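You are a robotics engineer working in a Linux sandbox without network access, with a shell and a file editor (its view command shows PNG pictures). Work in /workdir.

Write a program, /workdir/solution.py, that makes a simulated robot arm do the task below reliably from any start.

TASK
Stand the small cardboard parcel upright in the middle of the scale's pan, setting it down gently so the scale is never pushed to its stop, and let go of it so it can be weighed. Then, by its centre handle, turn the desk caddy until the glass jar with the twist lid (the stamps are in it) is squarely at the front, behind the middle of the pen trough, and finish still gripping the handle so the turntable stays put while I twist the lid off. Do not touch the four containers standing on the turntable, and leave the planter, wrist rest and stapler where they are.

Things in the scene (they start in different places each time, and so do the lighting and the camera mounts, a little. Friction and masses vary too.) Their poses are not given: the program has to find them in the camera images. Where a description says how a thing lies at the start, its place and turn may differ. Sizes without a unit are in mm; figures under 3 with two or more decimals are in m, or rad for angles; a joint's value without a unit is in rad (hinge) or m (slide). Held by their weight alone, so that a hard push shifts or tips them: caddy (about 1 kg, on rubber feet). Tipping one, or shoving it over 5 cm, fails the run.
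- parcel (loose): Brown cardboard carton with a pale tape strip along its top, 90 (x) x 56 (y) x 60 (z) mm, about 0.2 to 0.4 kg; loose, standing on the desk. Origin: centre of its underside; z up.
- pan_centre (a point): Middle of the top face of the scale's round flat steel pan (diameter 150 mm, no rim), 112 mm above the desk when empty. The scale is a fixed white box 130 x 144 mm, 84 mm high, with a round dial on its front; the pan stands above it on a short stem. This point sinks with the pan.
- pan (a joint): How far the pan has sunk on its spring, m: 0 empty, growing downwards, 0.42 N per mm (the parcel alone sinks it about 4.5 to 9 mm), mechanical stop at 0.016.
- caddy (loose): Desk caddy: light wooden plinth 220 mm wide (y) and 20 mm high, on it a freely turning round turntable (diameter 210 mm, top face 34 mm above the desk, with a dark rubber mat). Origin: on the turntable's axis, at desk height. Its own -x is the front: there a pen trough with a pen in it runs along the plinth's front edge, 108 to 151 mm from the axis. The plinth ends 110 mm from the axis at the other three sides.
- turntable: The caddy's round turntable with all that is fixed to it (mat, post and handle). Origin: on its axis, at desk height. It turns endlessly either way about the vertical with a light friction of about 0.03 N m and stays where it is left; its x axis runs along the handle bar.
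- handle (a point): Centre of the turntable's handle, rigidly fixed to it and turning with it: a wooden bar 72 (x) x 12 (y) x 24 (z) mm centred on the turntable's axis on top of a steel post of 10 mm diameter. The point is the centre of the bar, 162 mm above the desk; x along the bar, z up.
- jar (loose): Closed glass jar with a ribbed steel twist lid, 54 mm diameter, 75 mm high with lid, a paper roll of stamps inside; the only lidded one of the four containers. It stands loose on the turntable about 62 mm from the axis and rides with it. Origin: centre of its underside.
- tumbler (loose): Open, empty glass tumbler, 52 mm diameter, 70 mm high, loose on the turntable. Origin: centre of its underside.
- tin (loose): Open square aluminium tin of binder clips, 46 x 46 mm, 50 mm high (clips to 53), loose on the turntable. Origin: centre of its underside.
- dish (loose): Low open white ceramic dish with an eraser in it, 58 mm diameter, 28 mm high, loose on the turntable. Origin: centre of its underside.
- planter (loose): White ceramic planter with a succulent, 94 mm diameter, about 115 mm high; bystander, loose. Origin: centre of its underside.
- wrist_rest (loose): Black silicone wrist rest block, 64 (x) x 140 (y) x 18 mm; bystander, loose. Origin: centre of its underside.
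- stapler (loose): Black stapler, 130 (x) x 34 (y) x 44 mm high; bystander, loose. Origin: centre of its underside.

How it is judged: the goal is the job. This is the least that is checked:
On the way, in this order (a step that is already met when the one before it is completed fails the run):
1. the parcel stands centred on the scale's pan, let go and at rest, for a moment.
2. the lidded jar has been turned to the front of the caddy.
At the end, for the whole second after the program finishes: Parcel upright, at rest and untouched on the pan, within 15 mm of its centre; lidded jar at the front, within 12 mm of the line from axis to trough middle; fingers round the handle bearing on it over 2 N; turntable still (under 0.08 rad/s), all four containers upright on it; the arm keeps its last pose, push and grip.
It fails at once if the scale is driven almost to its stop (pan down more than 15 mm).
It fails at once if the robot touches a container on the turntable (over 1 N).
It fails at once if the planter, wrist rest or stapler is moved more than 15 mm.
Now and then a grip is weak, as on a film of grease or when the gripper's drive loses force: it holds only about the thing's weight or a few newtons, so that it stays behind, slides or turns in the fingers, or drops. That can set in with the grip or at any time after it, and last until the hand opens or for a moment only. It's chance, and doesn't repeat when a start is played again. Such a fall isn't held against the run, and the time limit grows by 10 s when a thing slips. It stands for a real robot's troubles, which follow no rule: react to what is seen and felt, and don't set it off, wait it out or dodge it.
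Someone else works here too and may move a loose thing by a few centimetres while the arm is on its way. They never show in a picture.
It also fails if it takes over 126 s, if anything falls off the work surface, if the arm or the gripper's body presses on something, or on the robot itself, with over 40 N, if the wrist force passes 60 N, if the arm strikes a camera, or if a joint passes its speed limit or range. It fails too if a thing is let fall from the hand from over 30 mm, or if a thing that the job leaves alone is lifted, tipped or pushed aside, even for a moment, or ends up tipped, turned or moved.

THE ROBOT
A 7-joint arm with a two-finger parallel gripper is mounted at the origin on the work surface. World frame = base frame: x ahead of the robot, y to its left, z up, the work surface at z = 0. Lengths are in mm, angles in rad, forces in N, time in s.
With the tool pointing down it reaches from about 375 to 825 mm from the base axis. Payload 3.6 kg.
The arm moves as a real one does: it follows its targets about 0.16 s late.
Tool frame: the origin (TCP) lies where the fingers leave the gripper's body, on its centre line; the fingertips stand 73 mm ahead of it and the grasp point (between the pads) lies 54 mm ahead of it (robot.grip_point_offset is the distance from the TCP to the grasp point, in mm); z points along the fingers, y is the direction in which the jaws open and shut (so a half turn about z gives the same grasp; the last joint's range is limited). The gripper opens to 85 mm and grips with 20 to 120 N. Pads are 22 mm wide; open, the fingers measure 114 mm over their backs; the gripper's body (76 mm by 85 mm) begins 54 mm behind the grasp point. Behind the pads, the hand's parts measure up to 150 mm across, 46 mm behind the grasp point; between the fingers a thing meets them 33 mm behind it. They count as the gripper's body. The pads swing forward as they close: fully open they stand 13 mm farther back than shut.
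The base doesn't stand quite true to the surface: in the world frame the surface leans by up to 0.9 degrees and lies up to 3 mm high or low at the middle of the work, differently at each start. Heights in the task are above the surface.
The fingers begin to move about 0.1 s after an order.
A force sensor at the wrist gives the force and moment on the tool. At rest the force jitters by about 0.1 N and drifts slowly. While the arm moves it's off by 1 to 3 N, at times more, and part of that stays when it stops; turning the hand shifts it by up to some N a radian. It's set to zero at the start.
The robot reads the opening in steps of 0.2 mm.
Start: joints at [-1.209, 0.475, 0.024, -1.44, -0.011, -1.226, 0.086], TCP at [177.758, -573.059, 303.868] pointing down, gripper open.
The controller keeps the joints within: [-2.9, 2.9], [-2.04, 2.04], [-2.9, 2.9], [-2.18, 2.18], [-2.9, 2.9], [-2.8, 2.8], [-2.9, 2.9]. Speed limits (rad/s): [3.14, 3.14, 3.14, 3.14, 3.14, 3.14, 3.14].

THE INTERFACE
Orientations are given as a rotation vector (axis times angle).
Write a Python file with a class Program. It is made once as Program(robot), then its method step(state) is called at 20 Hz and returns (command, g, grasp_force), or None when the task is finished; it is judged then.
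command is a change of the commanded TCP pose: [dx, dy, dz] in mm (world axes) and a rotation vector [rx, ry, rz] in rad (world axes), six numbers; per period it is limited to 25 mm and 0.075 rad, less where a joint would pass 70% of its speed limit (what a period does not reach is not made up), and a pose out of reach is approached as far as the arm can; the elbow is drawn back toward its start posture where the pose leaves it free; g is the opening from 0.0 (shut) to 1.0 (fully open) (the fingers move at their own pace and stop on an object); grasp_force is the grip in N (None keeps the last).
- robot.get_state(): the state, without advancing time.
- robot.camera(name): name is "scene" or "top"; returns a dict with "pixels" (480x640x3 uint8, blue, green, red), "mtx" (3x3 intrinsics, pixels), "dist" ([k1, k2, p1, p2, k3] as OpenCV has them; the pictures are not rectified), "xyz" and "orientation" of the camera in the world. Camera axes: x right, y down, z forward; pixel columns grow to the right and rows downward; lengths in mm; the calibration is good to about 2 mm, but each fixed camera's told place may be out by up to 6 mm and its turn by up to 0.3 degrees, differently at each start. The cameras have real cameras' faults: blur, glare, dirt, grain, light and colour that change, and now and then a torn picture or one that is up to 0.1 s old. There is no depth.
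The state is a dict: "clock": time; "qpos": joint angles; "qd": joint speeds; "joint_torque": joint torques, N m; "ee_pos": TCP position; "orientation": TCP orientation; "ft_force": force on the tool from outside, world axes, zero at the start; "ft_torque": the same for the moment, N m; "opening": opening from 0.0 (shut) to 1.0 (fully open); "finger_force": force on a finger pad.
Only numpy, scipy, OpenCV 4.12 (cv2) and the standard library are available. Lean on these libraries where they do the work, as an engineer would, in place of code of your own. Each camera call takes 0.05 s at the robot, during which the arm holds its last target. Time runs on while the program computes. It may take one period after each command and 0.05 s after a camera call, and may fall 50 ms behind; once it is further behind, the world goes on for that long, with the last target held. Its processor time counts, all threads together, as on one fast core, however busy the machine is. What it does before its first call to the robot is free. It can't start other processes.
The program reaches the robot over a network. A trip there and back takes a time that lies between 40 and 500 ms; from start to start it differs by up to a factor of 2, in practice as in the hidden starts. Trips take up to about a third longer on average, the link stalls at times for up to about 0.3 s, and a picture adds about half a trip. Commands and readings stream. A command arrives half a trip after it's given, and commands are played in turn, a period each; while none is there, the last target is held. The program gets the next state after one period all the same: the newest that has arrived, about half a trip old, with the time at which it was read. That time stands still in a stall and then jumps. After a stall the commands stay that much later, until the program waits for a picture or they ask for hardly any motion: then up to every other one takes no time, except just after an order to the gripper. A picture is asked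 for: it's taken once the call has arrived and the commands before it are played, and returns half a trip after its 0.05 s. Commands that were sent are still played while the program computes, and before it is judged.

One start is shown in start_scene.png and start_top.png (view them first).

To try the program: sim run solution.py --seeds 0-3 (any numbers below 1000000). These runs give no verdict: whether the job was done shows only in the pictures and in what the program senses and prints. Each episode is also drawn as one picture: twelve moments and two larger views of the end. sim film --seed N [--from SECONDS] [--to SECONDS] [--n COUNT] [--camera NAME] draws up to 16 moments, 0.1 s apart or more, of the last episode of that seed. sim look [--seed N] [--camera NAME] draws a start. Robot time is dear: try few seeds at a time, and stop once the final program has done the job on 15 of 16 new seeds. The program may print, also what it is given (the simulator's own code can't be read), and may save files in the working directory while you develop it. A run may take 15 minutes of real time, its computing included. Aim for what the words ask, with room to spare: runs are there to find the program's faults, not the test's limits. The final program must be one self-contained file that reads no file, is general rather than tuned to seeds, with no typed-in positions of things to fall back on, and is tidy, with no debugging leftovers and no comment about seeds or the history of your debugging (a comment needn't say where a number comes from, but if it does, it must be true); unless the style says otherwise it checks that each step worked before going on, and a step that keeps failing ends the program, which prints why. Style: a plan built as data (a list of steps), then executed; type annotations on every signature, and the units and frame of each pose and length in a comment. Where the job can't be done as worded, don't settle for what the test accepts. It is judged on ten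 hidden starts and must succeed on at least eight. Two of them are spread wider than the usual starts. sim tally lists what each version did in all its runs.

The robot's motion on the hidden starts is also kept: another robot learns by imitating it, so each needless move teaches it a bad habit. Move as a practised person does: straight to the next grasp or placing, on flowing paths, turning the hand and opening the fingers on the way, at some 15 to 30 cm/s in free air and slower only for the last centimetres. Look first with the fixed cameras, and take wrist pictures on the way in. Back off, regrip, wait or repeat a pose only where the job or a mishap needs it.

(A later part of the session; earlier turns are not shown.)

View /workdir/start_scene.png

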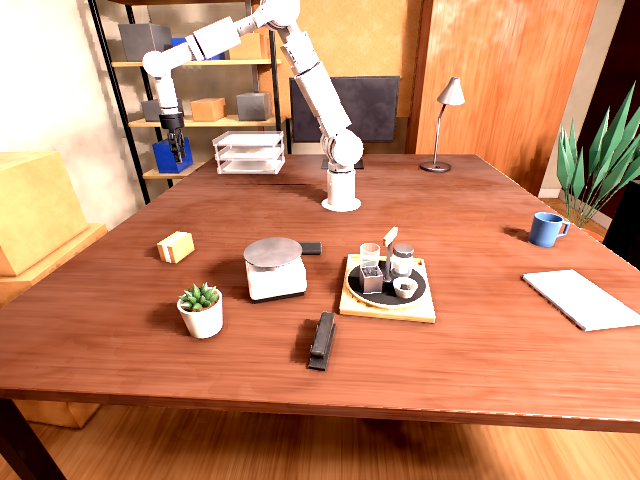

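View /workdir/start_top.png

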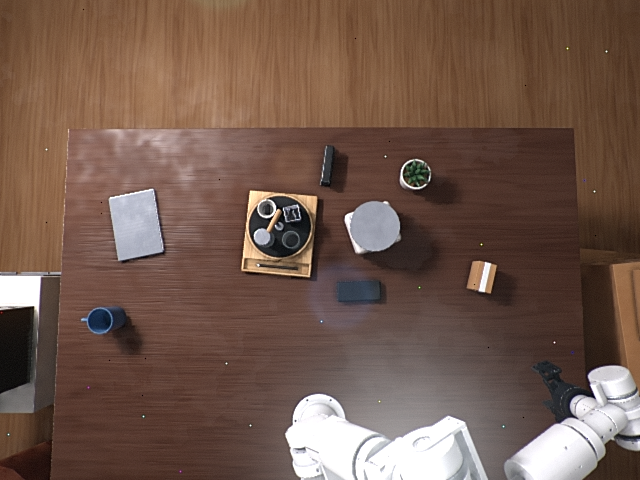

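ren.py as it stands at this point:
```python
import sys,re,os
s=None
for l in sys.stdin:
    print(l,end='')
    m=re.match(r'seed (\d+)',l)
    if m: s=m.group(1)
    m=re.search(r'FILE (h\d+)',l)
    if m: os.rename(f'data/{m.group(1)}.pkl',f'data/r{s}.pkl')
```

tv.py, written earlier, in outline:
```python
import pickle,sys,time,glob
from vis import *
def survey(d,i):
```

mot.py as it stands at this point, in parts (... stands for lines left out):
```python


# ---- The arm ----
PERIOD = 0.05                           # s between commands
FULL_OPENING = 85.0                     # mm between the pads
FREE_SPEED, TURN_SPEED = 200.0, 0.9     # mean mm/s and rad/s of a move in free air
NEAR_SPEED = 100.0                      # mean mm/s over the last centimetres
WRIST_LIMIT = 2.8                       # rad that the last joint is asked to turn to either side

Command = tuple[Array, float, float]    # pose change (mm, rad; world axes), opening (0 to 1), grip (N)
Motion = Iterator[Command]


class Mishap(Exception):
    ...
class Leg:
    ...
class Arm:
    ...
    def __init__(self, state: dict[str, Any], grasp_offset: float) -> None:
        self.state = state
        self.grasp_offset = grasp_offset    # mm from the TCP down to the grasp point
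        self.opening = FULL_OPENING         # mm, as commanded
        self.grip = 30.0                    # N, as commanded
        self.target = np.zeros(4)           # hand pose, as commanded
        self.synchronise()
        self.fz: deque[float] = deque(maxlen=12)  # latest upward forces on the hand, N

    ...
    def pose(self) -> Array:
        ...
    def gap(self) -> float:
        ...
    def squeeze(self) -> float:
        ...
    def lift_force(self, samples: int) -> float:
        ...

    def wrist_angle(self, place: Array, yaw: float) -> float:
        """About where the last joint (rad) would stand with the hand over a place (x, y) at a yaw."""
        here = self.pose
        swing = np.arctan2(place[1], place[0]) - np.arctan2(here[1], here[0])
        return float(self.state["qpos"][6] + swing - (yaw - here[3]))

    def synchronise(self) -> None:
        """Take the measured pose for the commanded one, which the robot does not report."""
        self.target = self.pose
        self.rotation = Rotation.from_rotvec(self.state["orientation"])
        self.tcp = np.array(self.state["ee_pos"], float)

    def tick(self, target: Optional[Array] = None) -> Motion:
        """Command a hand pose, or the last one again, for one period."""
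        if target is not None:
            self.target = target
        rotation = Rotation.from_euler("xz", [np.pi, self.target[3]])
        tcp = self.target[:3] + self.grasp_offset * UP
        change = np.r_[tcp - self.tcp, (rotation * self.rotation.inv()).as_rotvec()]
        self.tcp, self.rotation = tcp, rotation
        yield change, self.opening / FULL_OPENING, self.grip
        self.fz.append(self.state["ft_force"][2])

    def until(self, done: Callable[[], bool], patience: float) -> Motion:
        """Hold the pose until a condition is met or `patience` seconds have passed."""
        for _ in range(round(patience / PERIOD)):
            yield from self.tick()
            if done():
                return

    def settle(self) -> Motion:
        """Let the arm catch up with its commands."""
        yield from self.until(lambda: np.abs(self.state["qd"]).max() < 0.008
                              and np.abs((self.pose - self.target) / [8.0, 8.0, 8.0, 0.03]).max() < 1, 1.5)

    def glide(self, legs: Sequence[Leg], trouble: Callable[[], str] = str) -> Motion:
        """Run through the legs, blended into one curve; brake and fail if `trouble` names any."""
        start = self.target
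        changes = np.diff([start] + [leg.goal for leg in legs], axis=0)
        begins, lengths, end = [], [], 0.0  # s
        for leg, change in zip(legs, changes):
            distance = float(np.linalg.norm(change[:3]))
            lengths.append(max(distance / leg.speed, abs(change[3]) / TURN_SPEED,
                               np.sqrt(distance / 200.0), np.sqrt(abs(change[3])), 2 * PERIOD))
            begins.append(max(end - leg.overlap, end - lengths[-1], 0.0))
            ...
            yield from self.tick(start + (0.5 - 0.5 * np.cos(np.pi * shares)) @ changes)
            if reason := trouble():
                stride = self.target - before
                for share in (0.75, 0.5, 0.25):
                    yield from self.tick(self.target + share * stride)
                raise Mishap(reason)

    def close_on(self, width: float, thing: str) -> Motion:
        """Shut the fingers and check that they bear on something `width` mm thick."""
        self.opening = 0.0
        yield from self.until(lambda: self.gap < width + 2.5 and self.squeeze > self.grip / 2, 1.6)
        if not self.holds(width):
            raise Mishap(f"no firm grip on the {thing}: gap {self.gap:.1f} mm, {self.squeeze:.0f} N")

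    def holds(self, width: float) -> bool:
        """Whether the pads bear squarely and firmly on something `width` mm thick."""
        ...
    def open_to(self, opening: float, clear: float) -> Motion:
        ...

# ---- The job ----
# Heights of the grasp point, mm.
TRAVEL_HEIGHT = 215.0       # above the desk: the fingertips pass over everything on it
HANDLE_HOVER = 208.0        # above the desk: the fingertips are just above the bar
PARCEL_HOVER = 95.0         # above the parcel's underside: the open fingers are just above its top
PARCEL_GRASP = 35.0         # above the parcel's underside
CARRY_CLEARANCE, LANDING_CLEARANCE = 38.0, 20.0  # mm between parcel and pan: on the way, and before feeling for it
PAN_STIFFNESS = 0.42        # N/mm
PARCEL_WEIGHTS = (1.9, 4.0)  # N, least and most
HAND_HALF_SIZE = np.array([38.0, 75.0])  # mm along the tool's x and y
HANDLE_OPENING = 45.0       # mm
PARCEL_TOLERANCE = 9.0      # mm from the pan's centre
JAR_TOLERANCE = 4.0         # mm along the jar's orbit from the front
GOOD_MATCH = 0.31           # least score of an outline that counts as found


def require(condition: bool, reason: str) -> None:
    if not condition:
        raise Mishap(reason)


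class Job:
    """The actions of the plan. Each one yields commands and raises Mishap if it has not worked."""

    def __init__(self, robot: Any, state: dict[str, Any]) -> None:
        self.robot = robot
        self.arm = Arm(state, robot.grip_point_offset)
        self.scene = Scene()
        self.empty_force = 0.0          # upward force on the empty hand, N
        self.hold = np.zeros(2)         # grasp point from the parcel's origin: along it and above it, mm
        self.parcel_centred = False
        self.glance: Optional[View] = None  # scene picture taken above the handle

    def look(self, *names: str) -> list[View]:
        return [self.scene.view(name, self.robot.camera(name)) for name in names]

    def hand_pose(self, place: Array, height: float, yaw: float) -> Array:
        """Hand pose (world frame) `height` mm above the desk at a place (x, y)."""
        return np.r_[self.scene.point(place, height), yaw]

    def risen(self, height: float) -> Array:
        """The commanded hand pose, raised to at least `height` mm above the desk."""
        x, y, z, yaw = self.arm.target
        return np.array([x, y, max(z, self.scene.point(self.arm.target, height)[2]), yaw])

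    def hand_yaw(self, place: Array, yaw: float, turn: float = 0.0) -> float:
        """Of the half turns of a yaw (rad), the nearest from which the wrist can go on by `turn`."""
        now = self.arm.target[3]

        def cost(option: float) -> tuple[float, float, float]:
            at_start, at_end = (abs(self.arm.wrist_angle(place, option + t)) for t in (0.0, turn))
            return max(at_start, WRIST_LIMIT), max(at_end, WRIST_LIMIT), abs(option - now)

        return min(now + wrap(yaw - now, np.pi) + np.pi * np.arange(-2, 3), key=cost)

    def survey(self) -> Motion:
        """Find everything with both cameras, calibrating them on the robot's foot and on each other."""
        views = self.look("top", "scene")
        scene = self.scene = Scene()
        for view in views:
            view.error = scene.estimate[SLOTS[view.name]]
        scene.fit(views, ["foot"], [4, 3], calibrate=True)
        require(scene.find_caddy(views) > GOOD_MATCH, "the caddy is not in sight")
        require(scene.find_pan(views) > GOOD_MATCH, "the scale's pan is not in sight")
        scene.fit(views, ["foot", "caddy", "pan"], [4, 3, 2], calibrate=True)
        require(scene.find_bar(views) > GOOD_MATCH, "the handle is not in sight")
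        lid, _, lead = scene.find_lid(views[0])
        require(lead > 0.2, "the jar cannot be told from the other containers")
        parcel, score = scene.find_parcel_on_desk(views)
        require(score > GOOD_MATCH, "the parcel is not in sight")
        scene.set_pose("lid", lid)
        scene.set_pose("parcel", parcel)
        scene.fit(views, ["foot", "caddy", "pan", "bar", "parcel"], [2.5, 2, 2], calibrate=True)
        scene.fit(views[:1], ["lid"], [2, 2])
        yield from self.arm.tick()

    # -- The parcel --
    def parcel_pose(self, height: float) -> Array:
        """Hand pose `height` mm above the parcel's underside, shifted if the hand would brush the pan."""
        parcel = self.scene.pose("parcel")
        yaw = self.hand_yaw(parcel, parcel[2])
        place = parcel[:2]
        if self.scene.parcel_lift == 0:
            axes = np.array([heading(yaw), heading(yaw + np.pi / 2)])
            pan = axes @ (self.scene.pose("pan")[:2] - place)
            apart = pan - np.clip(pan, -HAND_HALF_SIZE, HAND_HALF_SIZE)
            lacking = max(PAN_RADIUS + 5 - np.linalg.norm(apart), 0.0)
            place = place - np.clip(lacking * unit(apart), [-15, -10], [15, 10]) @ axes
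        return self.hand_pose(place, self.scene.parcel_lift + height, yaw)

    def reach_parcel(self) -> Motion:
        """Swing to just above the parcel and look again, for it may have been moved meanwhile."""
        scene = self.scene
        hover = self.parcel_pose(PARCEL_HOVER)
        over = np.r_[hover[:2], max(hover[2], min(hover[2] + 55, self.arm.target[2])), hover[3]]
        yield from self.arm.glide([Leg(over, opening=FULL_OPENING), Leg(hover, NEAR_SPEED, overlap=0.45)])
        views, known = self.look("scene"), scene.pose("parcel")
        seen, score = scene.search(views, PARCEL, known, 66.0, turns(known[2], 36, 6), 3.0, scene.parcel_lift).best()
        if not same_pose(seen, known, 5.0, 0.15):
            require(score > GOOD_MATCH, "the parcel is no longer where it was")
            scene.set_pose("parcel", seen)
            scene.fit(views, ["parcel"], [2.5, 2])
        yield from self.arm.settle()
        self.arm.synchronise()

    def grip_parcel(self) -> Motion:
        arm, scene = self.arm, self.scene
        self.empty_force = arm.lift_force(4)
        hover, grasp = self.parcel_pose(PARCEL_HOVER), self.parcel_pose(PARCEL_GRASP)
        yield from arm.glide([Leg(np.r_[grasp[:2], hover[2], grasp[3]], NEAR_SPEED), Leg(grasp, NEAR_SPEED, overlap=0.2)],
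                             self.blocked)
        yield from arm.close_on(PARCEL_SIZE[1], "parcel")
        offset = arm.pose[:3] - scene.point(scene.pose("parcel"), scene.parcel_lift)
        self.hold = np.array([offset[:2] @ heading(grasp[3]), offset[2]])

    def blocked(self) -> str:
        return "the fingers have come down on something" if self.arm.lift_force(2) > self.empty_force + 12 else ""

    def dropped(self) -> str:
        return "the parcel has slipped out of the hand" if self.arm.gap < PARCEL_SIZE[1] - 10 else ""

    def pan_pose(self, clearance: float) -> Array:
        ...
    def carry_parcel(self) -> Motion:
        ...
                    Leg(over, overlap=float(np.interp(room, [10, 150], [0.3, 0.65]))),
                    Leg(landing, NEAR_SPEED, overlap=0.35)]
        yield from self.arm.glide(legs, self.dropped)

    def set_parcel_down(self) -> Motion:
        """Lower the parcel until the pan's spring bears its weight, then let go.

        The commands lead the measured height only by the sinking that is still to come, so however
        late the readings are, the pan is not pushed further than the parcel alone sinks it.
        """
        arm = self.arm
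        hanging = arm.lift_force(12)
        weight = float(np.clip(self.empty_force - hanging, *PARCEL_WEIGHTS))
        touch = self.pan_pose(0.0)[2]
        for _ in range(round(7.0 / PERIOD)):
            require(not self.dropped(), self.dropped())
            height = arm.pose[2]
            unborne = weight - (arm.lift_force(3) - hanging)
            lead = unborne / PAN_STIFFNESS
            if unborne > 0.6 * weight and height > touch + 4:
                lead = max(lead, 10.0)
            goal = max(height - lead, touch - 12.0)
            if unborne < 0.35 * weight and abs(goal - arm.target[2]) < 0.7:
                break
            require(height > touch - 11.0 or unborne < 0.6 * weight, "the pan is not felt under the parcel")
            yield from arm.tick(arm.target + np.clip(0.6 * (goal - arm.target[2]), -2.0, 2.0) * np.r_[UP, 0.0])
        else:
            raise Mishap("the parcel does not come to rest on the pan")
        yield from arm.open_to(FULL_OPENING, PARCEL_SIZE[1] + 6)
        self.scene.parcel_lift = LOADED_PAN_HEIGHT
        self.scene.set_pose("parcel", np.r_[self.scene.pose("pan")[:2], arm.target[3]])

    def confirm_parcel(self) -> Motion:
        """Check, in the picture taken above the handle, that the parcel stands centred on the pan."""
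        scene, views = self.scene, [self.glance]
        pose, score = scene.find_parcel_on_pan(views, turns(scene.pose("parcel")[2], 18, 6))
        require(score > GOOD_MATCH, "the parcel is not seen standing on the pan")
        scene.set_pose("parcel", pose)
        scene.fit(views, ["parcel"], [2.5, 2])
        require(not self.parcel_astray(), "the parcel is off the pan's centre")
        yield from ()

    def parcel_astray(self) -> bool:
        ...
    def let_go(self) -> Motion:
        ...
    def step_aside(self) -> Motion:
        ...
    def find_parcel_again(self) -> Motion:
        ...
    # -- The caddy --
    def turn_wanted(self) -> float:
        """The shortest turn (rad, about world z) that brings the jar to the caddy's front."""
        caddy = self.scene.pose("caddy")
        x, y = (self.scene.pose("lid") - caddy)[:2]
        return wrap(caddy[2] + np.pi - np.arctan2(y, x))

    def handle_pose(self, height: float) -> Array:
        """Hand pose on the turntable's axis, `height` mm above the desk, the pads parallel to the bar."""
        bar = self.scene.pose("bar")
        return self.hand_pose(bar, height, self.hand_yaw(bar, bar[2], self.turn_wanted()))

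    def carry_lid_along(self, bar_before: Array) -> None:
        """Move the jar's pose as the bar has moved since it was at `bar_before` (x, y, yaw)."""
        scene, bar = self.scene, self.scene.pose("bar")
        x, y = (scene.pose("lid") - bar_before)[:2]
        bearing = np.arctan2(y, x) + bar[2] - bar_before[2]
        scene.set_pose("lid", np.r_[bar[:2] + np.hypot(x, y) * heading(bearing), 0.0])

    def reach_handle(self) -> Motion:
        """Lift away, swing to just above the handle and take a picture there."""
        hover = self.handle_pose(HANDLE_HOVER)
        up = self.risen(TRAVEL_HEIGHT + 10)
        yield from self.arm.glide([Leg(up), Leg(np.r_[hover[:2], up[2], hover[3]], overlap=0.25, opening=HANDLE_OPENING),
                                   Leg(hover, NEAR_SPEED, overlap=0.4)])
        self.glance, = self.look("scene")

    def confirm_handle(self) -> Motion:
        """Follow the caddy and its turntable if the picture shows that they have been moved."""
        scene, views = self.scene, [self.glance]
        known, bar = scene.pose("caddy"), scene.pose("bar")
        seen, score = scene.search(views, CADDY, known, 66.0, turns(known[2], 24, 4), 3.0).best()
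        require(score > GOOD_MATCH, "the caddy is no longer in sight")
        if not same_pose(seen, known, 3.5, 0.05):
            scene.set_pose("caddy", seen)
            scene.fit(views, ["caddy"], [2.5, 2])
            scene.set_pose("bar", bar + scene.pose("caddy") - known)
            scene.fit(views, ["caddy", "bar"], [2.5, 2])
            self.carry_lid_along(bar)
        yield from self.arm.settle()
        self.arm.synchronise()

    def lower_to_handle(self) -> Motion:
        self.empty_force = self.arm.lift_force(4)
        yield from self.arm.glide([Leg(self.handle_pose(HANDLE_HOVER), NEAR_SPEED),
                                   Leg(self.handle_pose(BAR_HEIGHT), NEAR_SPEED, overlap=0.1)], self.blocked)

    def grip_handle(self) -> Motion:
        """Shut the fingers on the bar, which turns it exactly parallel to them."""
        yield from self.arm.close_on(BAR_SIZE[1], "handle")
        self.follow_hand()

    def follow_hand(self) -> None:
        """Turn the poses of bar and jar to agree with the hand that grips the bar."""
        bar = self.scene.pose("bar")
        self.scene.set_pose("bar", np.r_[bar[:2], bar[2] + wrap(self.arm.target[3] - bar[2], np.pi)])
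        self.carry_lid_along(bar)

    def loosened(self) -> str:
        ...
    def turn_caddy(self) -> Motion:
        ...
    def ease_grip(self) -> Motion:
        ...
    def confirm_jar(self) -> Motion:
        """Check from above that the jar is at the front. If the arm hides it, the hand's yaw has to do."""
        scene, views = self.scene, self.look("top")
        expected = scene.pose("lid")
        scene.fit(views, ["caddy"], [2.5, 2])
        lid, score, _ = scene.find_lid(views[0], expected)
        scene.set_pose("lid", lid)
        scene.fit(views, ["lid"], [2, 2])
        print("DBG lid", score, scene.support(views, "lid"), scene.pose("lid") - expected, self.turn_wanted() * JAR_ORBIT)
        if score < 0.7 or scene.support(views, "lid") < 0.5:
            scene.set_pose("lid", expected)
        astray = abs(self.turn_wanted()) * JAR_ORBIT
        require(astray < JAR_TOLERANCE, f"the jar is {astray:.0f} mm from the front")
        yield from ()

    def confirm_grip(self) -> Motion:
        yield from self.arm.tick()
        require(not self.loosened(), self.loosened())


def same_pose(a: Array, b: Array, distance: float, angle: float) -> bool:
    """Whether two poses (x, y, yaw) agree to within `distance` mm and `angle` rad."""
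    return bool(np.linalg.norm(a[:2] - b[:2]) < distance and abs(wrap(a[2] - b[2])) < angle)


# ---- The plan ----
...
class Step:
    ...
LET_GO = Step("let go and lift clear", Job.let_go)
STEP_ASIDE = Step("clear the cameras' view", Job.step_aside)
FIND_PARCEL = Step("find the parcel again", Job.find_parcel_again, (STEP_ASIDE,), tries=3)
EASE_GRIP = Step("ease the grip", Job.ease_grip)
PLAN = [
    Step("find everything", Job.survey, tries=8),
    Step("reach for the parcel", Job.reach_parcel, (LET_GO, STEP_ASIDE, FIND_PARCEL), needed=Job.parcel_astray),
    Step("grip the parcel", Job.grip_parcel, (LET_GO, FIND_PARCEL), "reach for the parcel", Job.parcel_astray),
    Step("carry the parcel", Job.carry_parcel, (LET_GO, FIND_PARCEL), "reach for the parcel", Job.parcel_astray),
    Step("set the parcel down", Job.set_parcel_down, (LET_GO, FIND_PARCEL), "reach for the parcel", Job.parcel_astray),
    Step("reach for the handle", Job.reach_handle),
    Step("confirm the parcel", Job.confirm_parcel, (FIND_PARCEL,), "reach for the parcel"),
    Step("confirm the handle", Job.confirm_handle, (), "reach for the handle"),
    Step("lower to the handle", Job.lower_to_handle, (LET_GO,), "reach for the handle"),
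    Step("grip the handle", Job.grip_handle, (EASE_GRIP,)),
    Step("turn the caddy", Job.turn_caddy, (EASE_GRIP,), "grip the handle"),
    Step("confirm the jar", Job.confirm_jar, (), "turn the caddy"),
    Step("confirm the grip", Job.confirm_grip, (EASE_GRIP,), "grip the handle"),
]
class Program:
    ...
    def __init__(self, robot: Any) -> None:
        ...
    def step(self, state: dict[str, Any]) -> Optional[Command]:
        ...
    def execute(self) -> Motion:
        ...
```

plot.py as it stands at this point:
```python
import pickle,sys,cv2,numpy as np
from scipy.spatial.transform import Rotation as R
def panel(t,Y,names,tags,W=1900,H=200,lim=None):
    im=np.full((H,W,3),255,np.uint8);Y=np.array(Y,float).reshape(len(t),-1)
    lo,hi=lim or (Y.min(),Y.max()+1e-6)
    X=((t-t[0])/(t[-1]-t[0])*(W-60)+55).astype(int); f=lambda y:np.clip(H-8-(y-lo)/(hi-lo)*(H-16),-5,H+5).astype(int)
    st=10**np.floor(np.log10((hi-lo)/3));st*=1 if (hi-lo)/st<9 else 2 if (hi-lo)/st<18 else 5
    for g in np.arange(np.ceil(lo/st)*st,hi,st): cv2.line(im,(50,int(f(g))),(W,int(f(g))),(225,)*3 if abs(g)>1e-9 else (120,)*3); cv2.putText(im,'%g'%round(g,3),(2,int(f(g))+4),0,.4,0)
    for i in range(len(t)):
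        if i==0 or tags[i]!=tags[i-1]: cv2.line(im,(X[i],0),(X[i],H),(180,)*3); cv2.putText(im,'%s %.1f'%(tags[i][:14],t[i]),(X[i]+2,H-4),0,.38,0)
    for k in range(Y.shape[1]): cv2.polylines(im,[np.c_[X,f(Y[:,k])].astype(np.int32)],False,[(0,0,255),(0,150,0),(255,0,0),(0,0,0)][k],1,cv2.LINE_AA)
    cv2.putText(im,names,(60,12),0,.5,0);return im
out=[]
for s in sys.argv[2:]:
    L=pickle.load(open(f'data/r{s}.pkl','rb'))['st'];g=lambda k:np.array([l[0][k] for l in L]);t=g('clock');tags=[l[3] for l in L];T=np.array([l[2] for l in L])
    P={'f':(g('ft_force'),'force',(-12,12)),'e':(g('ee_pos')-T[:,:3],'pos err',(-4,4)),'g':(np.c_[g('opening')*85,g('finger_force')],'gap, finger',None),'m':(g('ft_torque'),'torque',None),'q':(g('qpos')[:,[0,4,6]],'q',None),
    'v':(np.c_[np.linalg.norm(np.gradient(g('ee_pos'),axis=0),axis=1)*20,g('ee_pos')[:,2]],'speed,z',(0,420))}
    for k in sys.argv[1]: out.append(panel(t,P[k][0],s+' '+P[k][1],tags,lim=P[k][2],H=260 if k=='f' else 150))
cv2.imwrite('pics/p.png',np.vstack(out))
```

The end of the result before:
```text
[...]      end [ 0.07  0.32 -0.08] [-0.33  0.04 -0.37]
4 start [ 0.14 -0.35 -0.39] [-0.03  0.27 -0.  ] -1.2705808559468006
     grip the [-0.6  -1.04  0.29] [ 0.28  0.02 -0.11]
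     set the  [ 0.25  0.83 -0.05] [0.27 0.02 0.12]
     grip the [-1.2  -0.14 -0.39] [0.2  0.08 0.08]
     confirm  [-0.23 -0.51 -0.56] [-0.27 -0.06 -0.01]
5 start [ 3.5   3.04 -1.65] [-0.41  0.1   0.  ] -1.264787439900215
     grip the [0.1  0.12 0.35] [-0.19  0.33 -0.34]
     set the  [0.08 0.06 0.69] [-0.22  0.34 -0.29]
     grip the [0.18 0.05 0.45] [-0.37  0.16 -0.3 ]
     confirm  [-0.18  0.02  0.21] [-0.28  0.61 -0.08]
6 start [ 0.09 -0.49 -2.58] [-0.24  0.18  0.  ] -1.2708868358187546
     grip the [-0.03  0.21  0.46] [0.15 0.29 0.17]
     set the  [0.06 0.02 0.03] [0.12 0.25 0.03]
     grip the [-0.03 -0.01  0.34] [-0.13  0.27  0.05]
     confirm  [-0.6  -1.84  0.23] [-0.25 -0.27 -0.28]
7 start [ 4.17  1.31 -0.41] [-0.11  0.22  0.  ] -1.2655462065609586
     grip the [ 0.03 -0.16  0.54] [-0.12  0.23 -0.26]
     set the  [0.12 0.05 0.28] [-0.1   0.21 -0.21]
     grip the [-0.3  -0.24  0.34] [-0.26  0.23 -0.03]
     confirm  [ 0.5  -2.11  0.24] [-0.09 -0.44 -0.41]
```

```bash
cd /workdir; python3 - <<'E'
s=open('mot.py').read()
def rep(a,b):
    global s
    assert s.count(a)==1,a
    s=s.replace(a,b)
def between(a,b,new):
    global s
    i=s.index(a);j=s.index(b,i);s=s[:i]+new+s[j:]
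rep("FULL_OPENING = 85.0 ","START_TCP = (177.758, -573.059, 303.868)  # mm, world frame: the robot's target before any command\nFULL_OPENING = 85.0 ")
between("        self.grip = 30.0","        self.fz","""        self.grip = PARCEL_GRIP             # N, as commanded
        self.target = np.zeros(4)           # hand pose, as commanded
        self.target = np.r_[START_TCP - grasp_offset * UP, self.pose[3]]
""")
rep("WRIST_LIMIT = 2.8 ","PARCEL_GRIP, HANDLE_GRIP = 30.0, 20.0   # N\nWRIST_LIMIT = 2.8 ")
between("    def synchronise","    def until",'''    def tick(self, target: Optional[Array] = None) -> Motion:
        """Command a hand pose, or the last one again, for one period."""
        target = self.target if target is None else target
        dx, dy, dz, turn = target - self.target
        self.target = target
        yield np.array([dx, dy, dz, 0.0, 0.0, turn]), self.opening / FULL_OPENING, self.grip
        self.fz.append(self.state["ft_force"][2])

''')
between("    def settle","    def glide",'''    def settle(self) -> Motion:
        """Let the arm catch up. What it has not reached by then it never will, so go on from where it is."""
        def arrived() -> bool:
            return bool((np.abs(self.pose - self.target) < [5.0, 5.0, 5.0, 0.025]).all())

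        yield from self.until(arrived, 2.0)
        if not arrived():
            self.target = self.pose

''')
rep('''    def close_on(self, width: float, thing: str) -> Motion:
        """Shut the fingers and check that they bear on something `width` mm thick."""
        self.opening = 0.0
''','''    def close_on(self, thing: str, width: float, grip: float) -> Motion:
        """Shut the fingers with `grip` N and check that they bear on something `width` mm thick."""
        for _ in range(3):  # the arm lags its commands more than the fingers do
            yield from self.tick()
        self.opening, self.grip = 0.0, grip
''')
rep('close_on(PARCEL_SIZE[1], "parcel")','close_on("parcel", PARCEL_SIZE[1], PARCEL_GRIP)')
rep('close_on(BAR_SIZE[1], "handle")','close_on("handle", BAR_SIZE[1], HANDLE_GRIP)')
s=s.replace("        self.arm.synchronise()\n","")
rep("38.0, 20.0  #","34.0, 16.0  #")
rep("JAR_TOLERANCE = 4.0","JAR_TOLERANCE = 5.0")
rep("PARCEL_WEIGHTS =","SAFE_SINK = 11.5            # mm that the pan may be pushed down at the very most\nPARCEL_WEIGHTS =")
between("    def hand_yaw","    def survey",'''    def hand_yaw(self, place: Array, yaw: float, near: float, turn: float = 0.0) -> float:
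        """Of the half turns of a yaw, the one closest to `near` from which the wrist can go on by `turn` (rad)."""
        def cost(option: float) -> tuple[float, float, float]:
            at_start, at_end = (abs(self.arm.wrist_angle(place, option + t)) for t in (0.0, turn))
            return max(at_start, WRIST_LIMIT), max(at_end, WRIST_LIMIT), abs(option - near)

        return min(half_turn_near(yaw, near) + np.pi * np.arange(-2, 3), key=cost)

''')
rep('''    def parcel_pose(self, height: float) -> Array:
        """Hand pose `height` mm above the parcel's underside, shifted if the hand would brush the pan."""
        parcel = self.scene.pose("parcel")
        yaw = self.hand_yaw(parcel, parcel[2])
''','''    def parcel_pose(self, height: float, near: float) -> Array:
        """Hand pose `height` mm above the parcel's underside, at the grasping yaw closest to `near` (rad).

        It is shifted as far as the open fingers allow if the hand would brush the pan.
        """
        parcel = self.scene.pose("parcel")
        yaw = half_turn_near(parcel[2], near)
''')
rep('''        scene = self.scene
        hover = self.parcel_pose(PARCEL_HOVER)
''','''        scene, known = self.scene, self.scene.pose("parcel")
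        half_way = (self.arm.target[3] + self.handle_yaw()) / 2
        hover = self.parcel_pose(PARCEL_HOVER, self.hand_yaw(known, known[2], half_way))
''')
rep('views, known = self.look("scene"), scene.pose("parcel")','views = self.look("scene")')
rep("hover, grasp = self.parcel_pose(PARCEL_HOVER), self.parcel_pose(PARCEL_GRASP)","hover, grasp = (self.parcel_pose(height, arm.target[3]) for height in (PARCEL_HOVER, PARCEL_GRASP))")
rep('''        yield from arm.glide([Leg(np.r_[grasp[:2], hover[2], grasp[3]], NEAR_SPEED), Leg(grasp, NEAR_SPEED, overlap=0.2)],
                             self.blocked)''','''        yield from self.come_down(hover, grasp)''')
rep('''        self.empty_force = arm.lift_force(4)
        hover''','''        hover''')
rep('''    def blocked(self)''','''    def come_down(self, hover: Array, grasp: Array) -> Motion:
        """Line the open hand up at one hand pose and lower it to another, feeling for anything in the way."""
        self.empty_force = self.arm.lift_force(3)
        yield from self.arm.glide([Leg(hover, NEAR_SPEED), Leg(grasp, NEAR_SPEED, overlap=0.15)], self.blocked)

    def blocked(self)''')
between('''        The commands lead the measured''',"        yield from arm.open_to(FULL_OPENING, PARCEL",'''        The commands never lead the measured height by more than the pan may still sink, so it stays
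        off its stop however late the readings are, even if the parcel has slid down in the fingers.
        """
        arm = self.arm
        touch = self.pan_pose(0.0)[2]
        hanging = [arm.lift_force(3)]
        for _ in range(round(8.0 / PERIOD)):
            require(not self.dropped(), self.dropped())
            height = arm.pose[2]
            if height > touch + LANDING_CLEARANCE + 1:
                hanging.append(arm.lift_force(1))
            weight = float(np.clip(self.empty_force - np.median(hanging), *PARCEL_WEIGHTS))
            load = arm.lift_force(3) - np.median(hanging)
            goal = height - (weight - load) / PAN_STIFFNESS
            if load < 0.45 * weight or height > touch + CARRY_CLEARANCE - 6:
                require(height > touch - SAFE_SINK + 1, "the pan is not felt under the parcel")
                ahead = max(height - SAFE_SINK + max(load, 0.0) / PAN_STIFFNESS, touch - weight / PAN_STIFFNESS)
                goal = min(goal, ahead, arm.target[2])
            elif abs(max(goal, touch - SAFE_SINK) - arm.target[2]) < 1.5:
                break
            rise = np.clip(max(goal, touch - SAFE_SINK) - arm.target[2], -1.1, 1.1)
            yield from arm.tick(arm.target + [0.0, 0.0, rise, 0.0])
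        else:
            raise Mishap("the parcel does not come to rest on the pan")
''')
between("    def handle_pose","    def carry_lid_along",'''    def handle_yaw(self) -> float:
        """The hand yaw (rad) to take the bar with, so that the whole turn lies within the wrist's range."""
        bar = self.scene.pose("bar")
        return self.hand_yaw(bar, bar[2], self.arm.target[3], self.turn_wanted())

''')
rep("hover = self.handle_pose(HANDLE_HOVER)",'hover = self.hand_pose(self.scene.pose("bar"), HANDLE_HOVER, self.handle_yaw())')
between("    def lower_to_handle","    def grip_handle",'''    def lower_to_handle(self) -> Motion:
        bar = self.scene.pose("bar")
        yaw = half_turn_near(bar[2], self.arm.target[3])
        yield from self.come_down(self.hand_pose(bar, HANDLE_HOVER, yaw), self.hand_pose(bar, BAR_HEIGHT, yaw))

''')
rep("bar[2] + wrap(self.arm.target[3] - bar[2], np.pi)","half_turn_near(self.arm.target[3], bar[2])")
rep('''def same_pose(''','''def half_turn_near(yaw: float, near: float) -> float:
    """The yaw (rad), give or take half turns, that is closest to `near`."""
    return near + wrap(yaw - near, np.pi)


def same_pose(''')
rep('''        require(not self.parcel_astray(), "the parcel is off''','''        print("DBG parcel", round(score, 2), np.round(scene.pose("parcel") - scene.pose("pan"), 1)[:2])
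        require(not self.parcel_astray(), "the parcel is off''')
rep('''print("DBG lid", score, scene.support(views, "lid"), scene.pose("lid") - expected, self.turn_wanted() * JAR_ORBIT)''','''print("DBG lid %.2f %.2f %.1f" % (score, scene.support(views, "lid"), self.turn_wanted() * JAR_ORBIT), np.round(scene.pose("lid") - expected, 1)[:2], np.round(self.arm.pose - self.arm.target, 2), np.round(self.arm.state["qpos"][6], 2))''')
open('mot.py','w').write(s)
s=open('plot.py').read()
s=s.replace("g('ee_pos')-T[:,:3]","g('ee_pos')-T[:,:3]-[0,0,53.9]").replace("np.linalg.norm(np.gradient(g('ee_pos'),axis=0),axis=1)*20","np.r_[0,np.linalg.norm(np.diff(g('ee_pos'),axis=0),axis=1)/np.maximum(np.diff(t),.01)]").replace("(-12,12)","(-18,18)")
open('plot.py','w').write(s)
E
cat vis.py mot.py logw.py > dev.py; time sim run dev.py --seeds 8-15 | python3 ren.py | grep -v 'FILE\|printed\|drawn'; python3 plot.py fv 8 9 10 11
```

View /workdir/pics/p.png

```text
seed 8: ran (19.49 s, 0.75 s of it while the program computed)
  peaks (forces smoothed over 0.04 s; joint_speed as a share of its limit): {'wrist_N': 24.71, 'joint_speed': 0.39}; upsets: ['parcel was moved 16 mm at 3.4 s']
    DBG parcel 0.5 [-1.2 -2.8]
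    DBG lid 1.26 0.81 1.8 [1.6 2.7] [-2.37  0.42 -1.13  0.02] 1.41
    Done: the parcel is on the scale, the jar is at the front and the handle is held.
seed 9: ran (21.02 s, 0.86 s of it while the program computed)
  peaks (forces smoothed over 0.04 s; joint_speed as a share of its limit): {'wrist_N': 14.14, 'joint_speed': 0.38}; upsets: ['parcel was moved 22 mm at 3.5 s']
    DBG parcel 0.58 [-1.8  0.5]
    DBG lid 1.26 0.95 2.8 [2.2 3.8] [ 0.67  2.6  -0.98  0.02] 1.81
    Done: the parcel is on the scale, the jar is at the front and the handle is held.
seed 10: ran (19.28 s, 0.66 s of it while the program computed)
  peaks (forces smoothed over 0.04 s; joint_speed as a share of its limit): {'wrist_N': 23.69, 'joint_speed': 0.35}
    DBG parcel 0.61 [-2.9 -1.9]
    DBG lid 1.39 0.99 -0.9 [-0.8 -0.7] [-0.1  -0.1  -0.28 -0.02] -0.15
    Done: the parcel is on the scale, the jar is at the front and the handle is held.
seed 11: ran (19.36 s, 0.94 s of it while the program computed)
  peaks (forces smoothed over 0.04 s; joint_speed as a share of its limit): {'wrist_N': 13.43, 'joint_speed': 0.38}
    DBG parcel 0.58 [-0.8  2.4]
    DBG lid 0.96 0.47 -12.8 [ -3.2 -13.7] [ 1.42 -2.89 -0.36  0.02] 0.8
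    Done: the parcel is on the scale, the jar is at the front and the handle is held.
seed 12: ran (20.16 s, 0.94 s of it while the program computed)
  peaks (forces smoothed over 0.04 s; joint_speed as a share of its limit): {'wrist_N': 21.58, 'joint_speed': 0.4}
    DBG parcel 0.37 [ 2.  -0.4]
    DBG lid 0.48 0.66 -15.6 [  0.4 -15.2] [-0.12  0.33 -0.09  0.02] 1.85
    Done: the parcel is on the scale, the jar is at the front and the handle is held.
seed 13: ran (20.24 s, 1.19 s of it while the program computed)
  peaks (forces smoothed over 0.04 s; joint_speed as a share of its limit): {'wrist_N': 25.97, 'joint_speed': 0.4}; upsets: ['parcel was moved 32 mm at 3.5 s']
    DBG parcel 0.53 [ 0.8 -0. ]
    DBG lid 1.41 0.98 0.3 [ 1.4 -0. ] [-0.32 -0.25 -0.27 -0.02] -0.48
    Done: the parcel is on the scale, the jar is at the front and the handle is held.
seed 14: ran (20.92 s, 0.57 s of it while the program computed)
  peaks (forces smoothed over 0.04 s; joint_speed as a share of its limit): {'wrist_N': 15.25, 'joint_speed': 0.34}
    DBG parcel 0.48 [3.7 1.7]
    DBG lid 1.38 0.99 3.3 [-0.2  8.5] [-0.8   3.76 -0.9   0.02] 0.48
    Done: the parcel is on the scale, the jar is at the front and the handle is held.
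seed 15: ran (20.61 s, 0.94 s of it while the program computed)
  peaks (forces smoothed over 0.04 s; joint_speed as a share of its limit): {'wrist_N': 14.78, 'joint_speed': 0.35}
    DBG parcel 0.63 [-2.3 -1.8]
    DBG lid 1.43 0.99 2.2 [3.1 2.1] [ 0.14  1.45 -0.87  0.02] 1.27
    Done: the parcel is on the scale, the jar is at the front and the handle is held.
8 run

real	0m52.112s
user	0m0.033s
sys	0m0.035s
```

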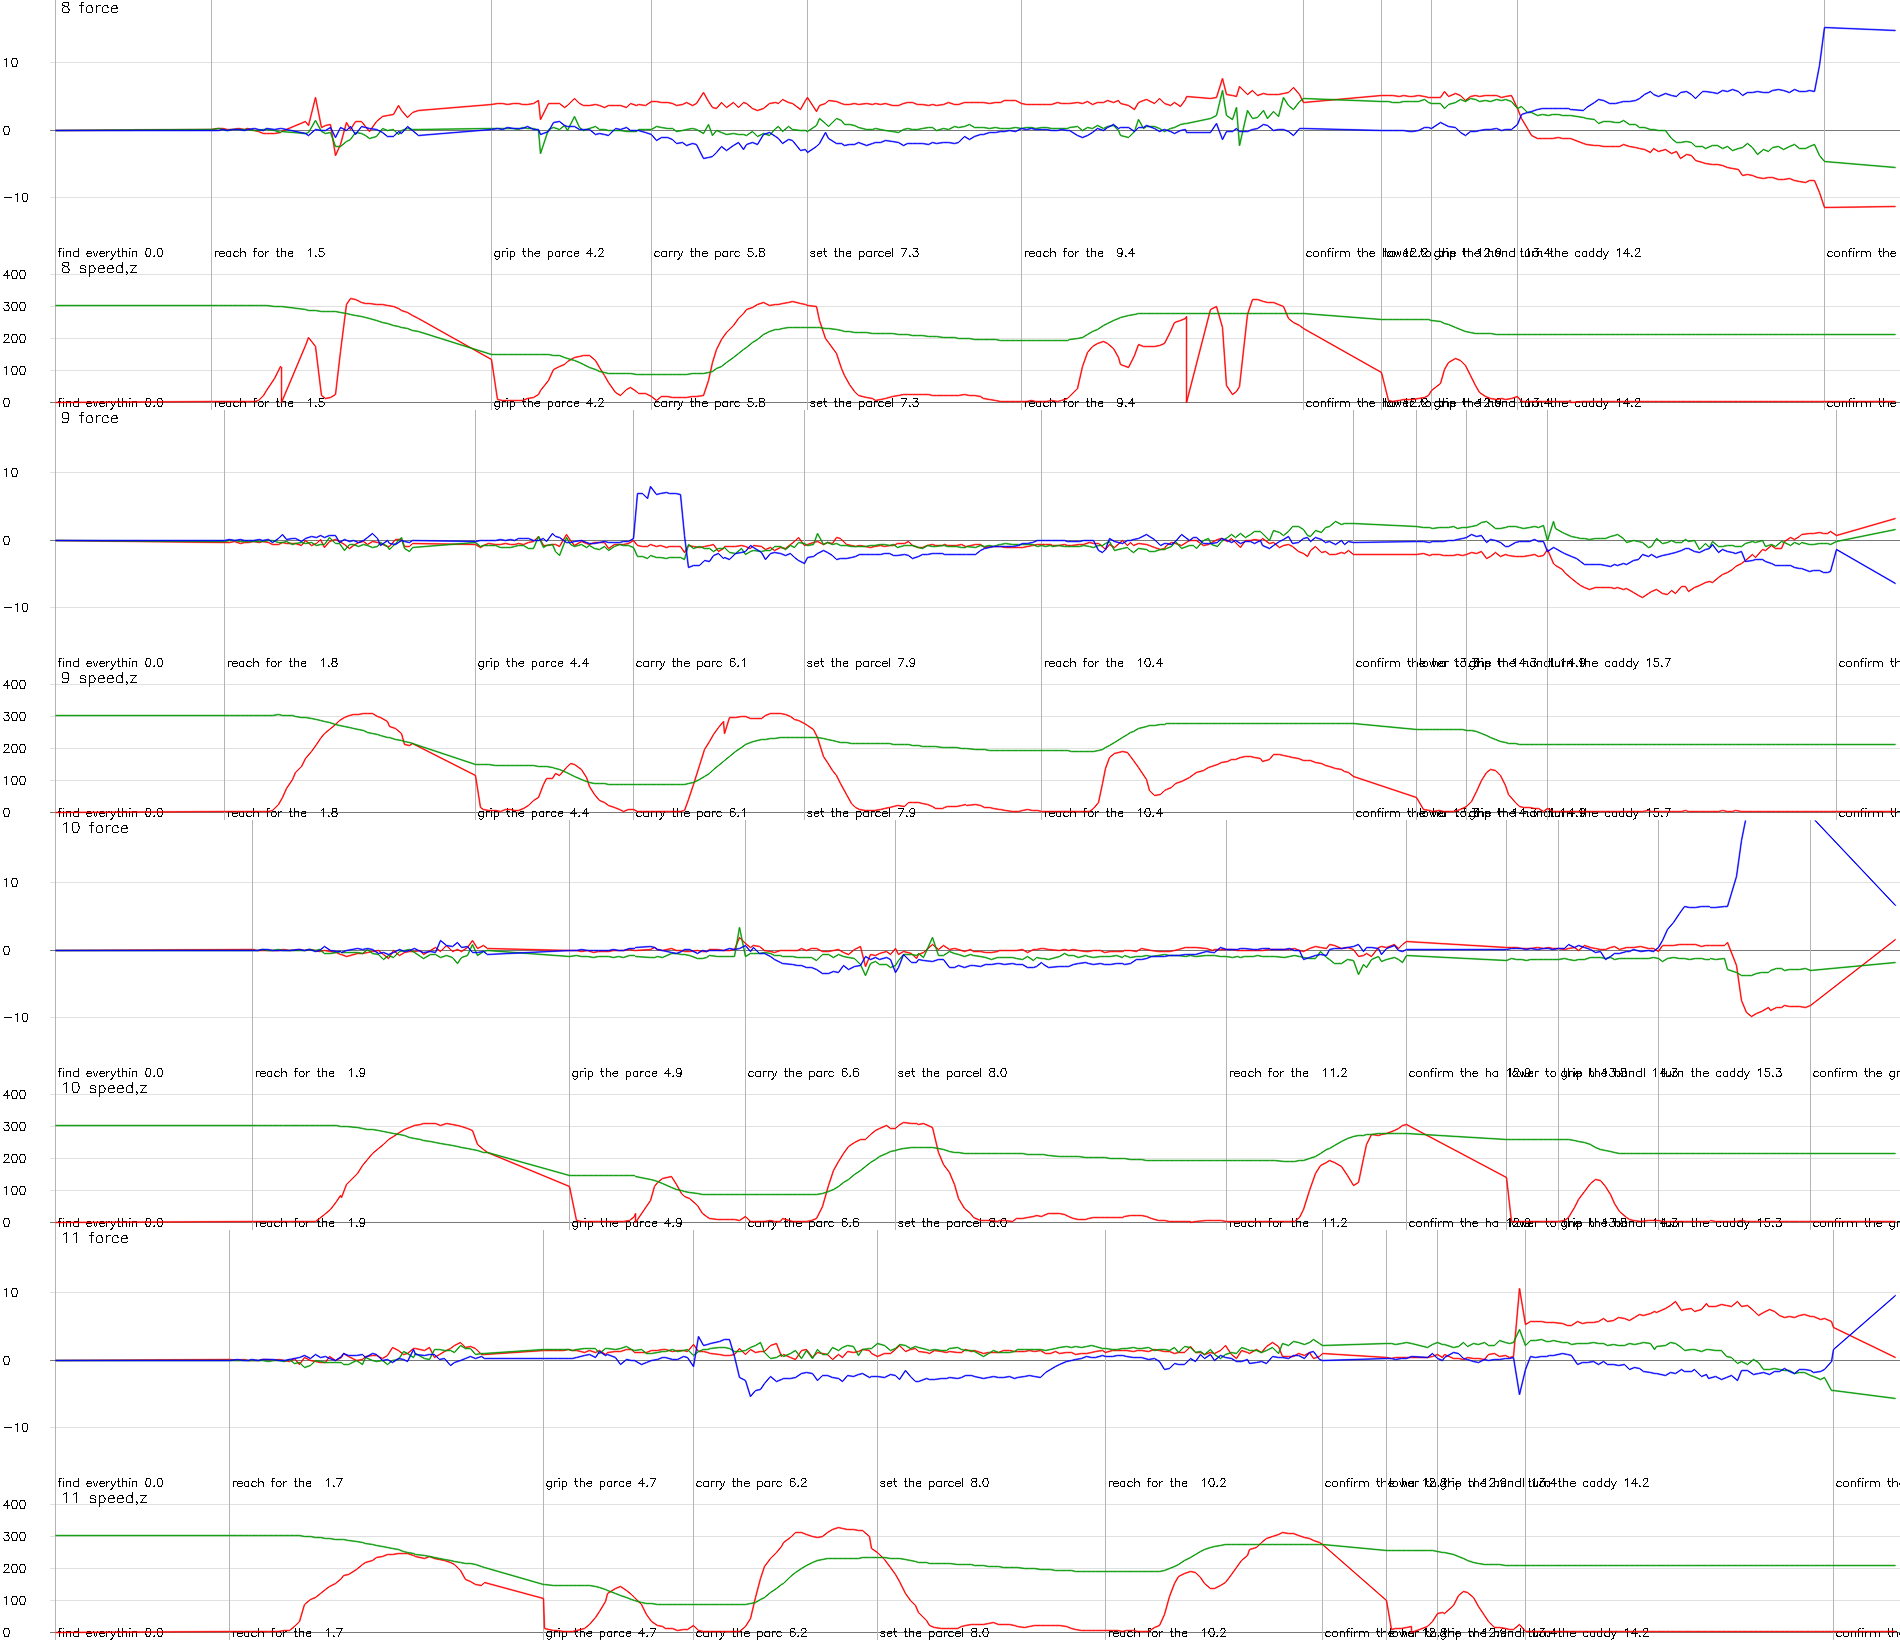

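```bash
cd /workdir; cat > endv.py <<'E'
from tv import *
rows=[]
for s in sys.argv[1:]:
    D=pickle.load(open(f'data/r{s}.pkl','rb'));L=D['st'];P=D['pics']
    s0,V,_=survey({'top':[P[0][1]],'scene':[P[1][1]]},0)
    sc=Scene(); sc.estimate[:]=D['est']; v=sc.view(*P[-1][:2])
    print(s,'caddy shift',(sc.pose('caddy')-s0.pose('caddy'))*[1,1,57.3],'final hand-caddy',P[-1][2]['ee_pos'][:2]-sc.point(sc.pose('caddy'),162)[:2], 'hand-est',P[-1][2]['ee_pos'][:2]-s0.point(s0.pose('caddy'),162)[:2])
    rows.append(np.hstack([draw(s0,V[0],s0.point(s0.pose('caddy'),60),53,3,['caddy','lid']),draw(sc,v,sc.point(sc.pose('caddy'),60),53,3,['caddy','lid'])]))
while len(rows)%3: rows.append(rows[0]*0)
cv2.imwrite('pics/z.png',np.vstack([np.hstack(rows[i:i+3]) for i in range(0,len(rows),3)]))
E
python3 endv.py 4 5 6 7 8 9 10 11 12 13 14 15
```

View /workdir/pics/z.png

```text
4 caddy shift [-3.05 -1.95 -0.3 ] final hand-caddy [2.32 1.4 ] hand-est [-0.74 -0.54]
5 caddy shift [ 0.07 -0.   -0.03] final hand-caddy [-0.23  0.14] hand-est [-0.17  0.13]
6 caddy shift [ 0.15  0.12 -0.04] final hand-caddy [-0.88 -1.65] hand-est [-0.73 -1.53]
7 caddy shift [0.22 0.35 0.06] final hand-caddy [ 0.29 -2.15] hand-est [ 0.51 -1.8 ]
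8 caddy shift [ 1.13  0.64 -0.06] final hand-caddy [-2.22  0.41] hand-est [-1.1   1.05]
9 caddy shift [0.99 0.87 0.07] final hand-caddy [-0.75  1.5 ] hand-est [0.24 2.37]
10 caddy shift [ 0.27 -0.2  -0.11] final hand-caddy [-0.64  0.03] hand-est [-0.36 -0.18]
11 caddy shift [-4.13 -0.44 -0.12] final hand-caddy [ 5.66 -1.93] hand-est [ 1.54 -2.37]
12 caddy shift [ 0.2  -0.02 -0.01] final hand-caddy [-0.13  0.49] hand-est [0.07 0.47]
13 caddy shift [-0.07 -0.06 -0.02] final hand-caddy [-0.46 -0.22] hand-est [-0.53 -0.27]
14 caddy shift [0.38 5.6  0.13] final hand-caddy [-0.33 -4.34] hand-est [0.05 1.26]
15 caddy shift [ 1.61  0.02 -0.19] final hand-caddy [-1.53  0.48] hand-est [0.08 0.5 ]
```

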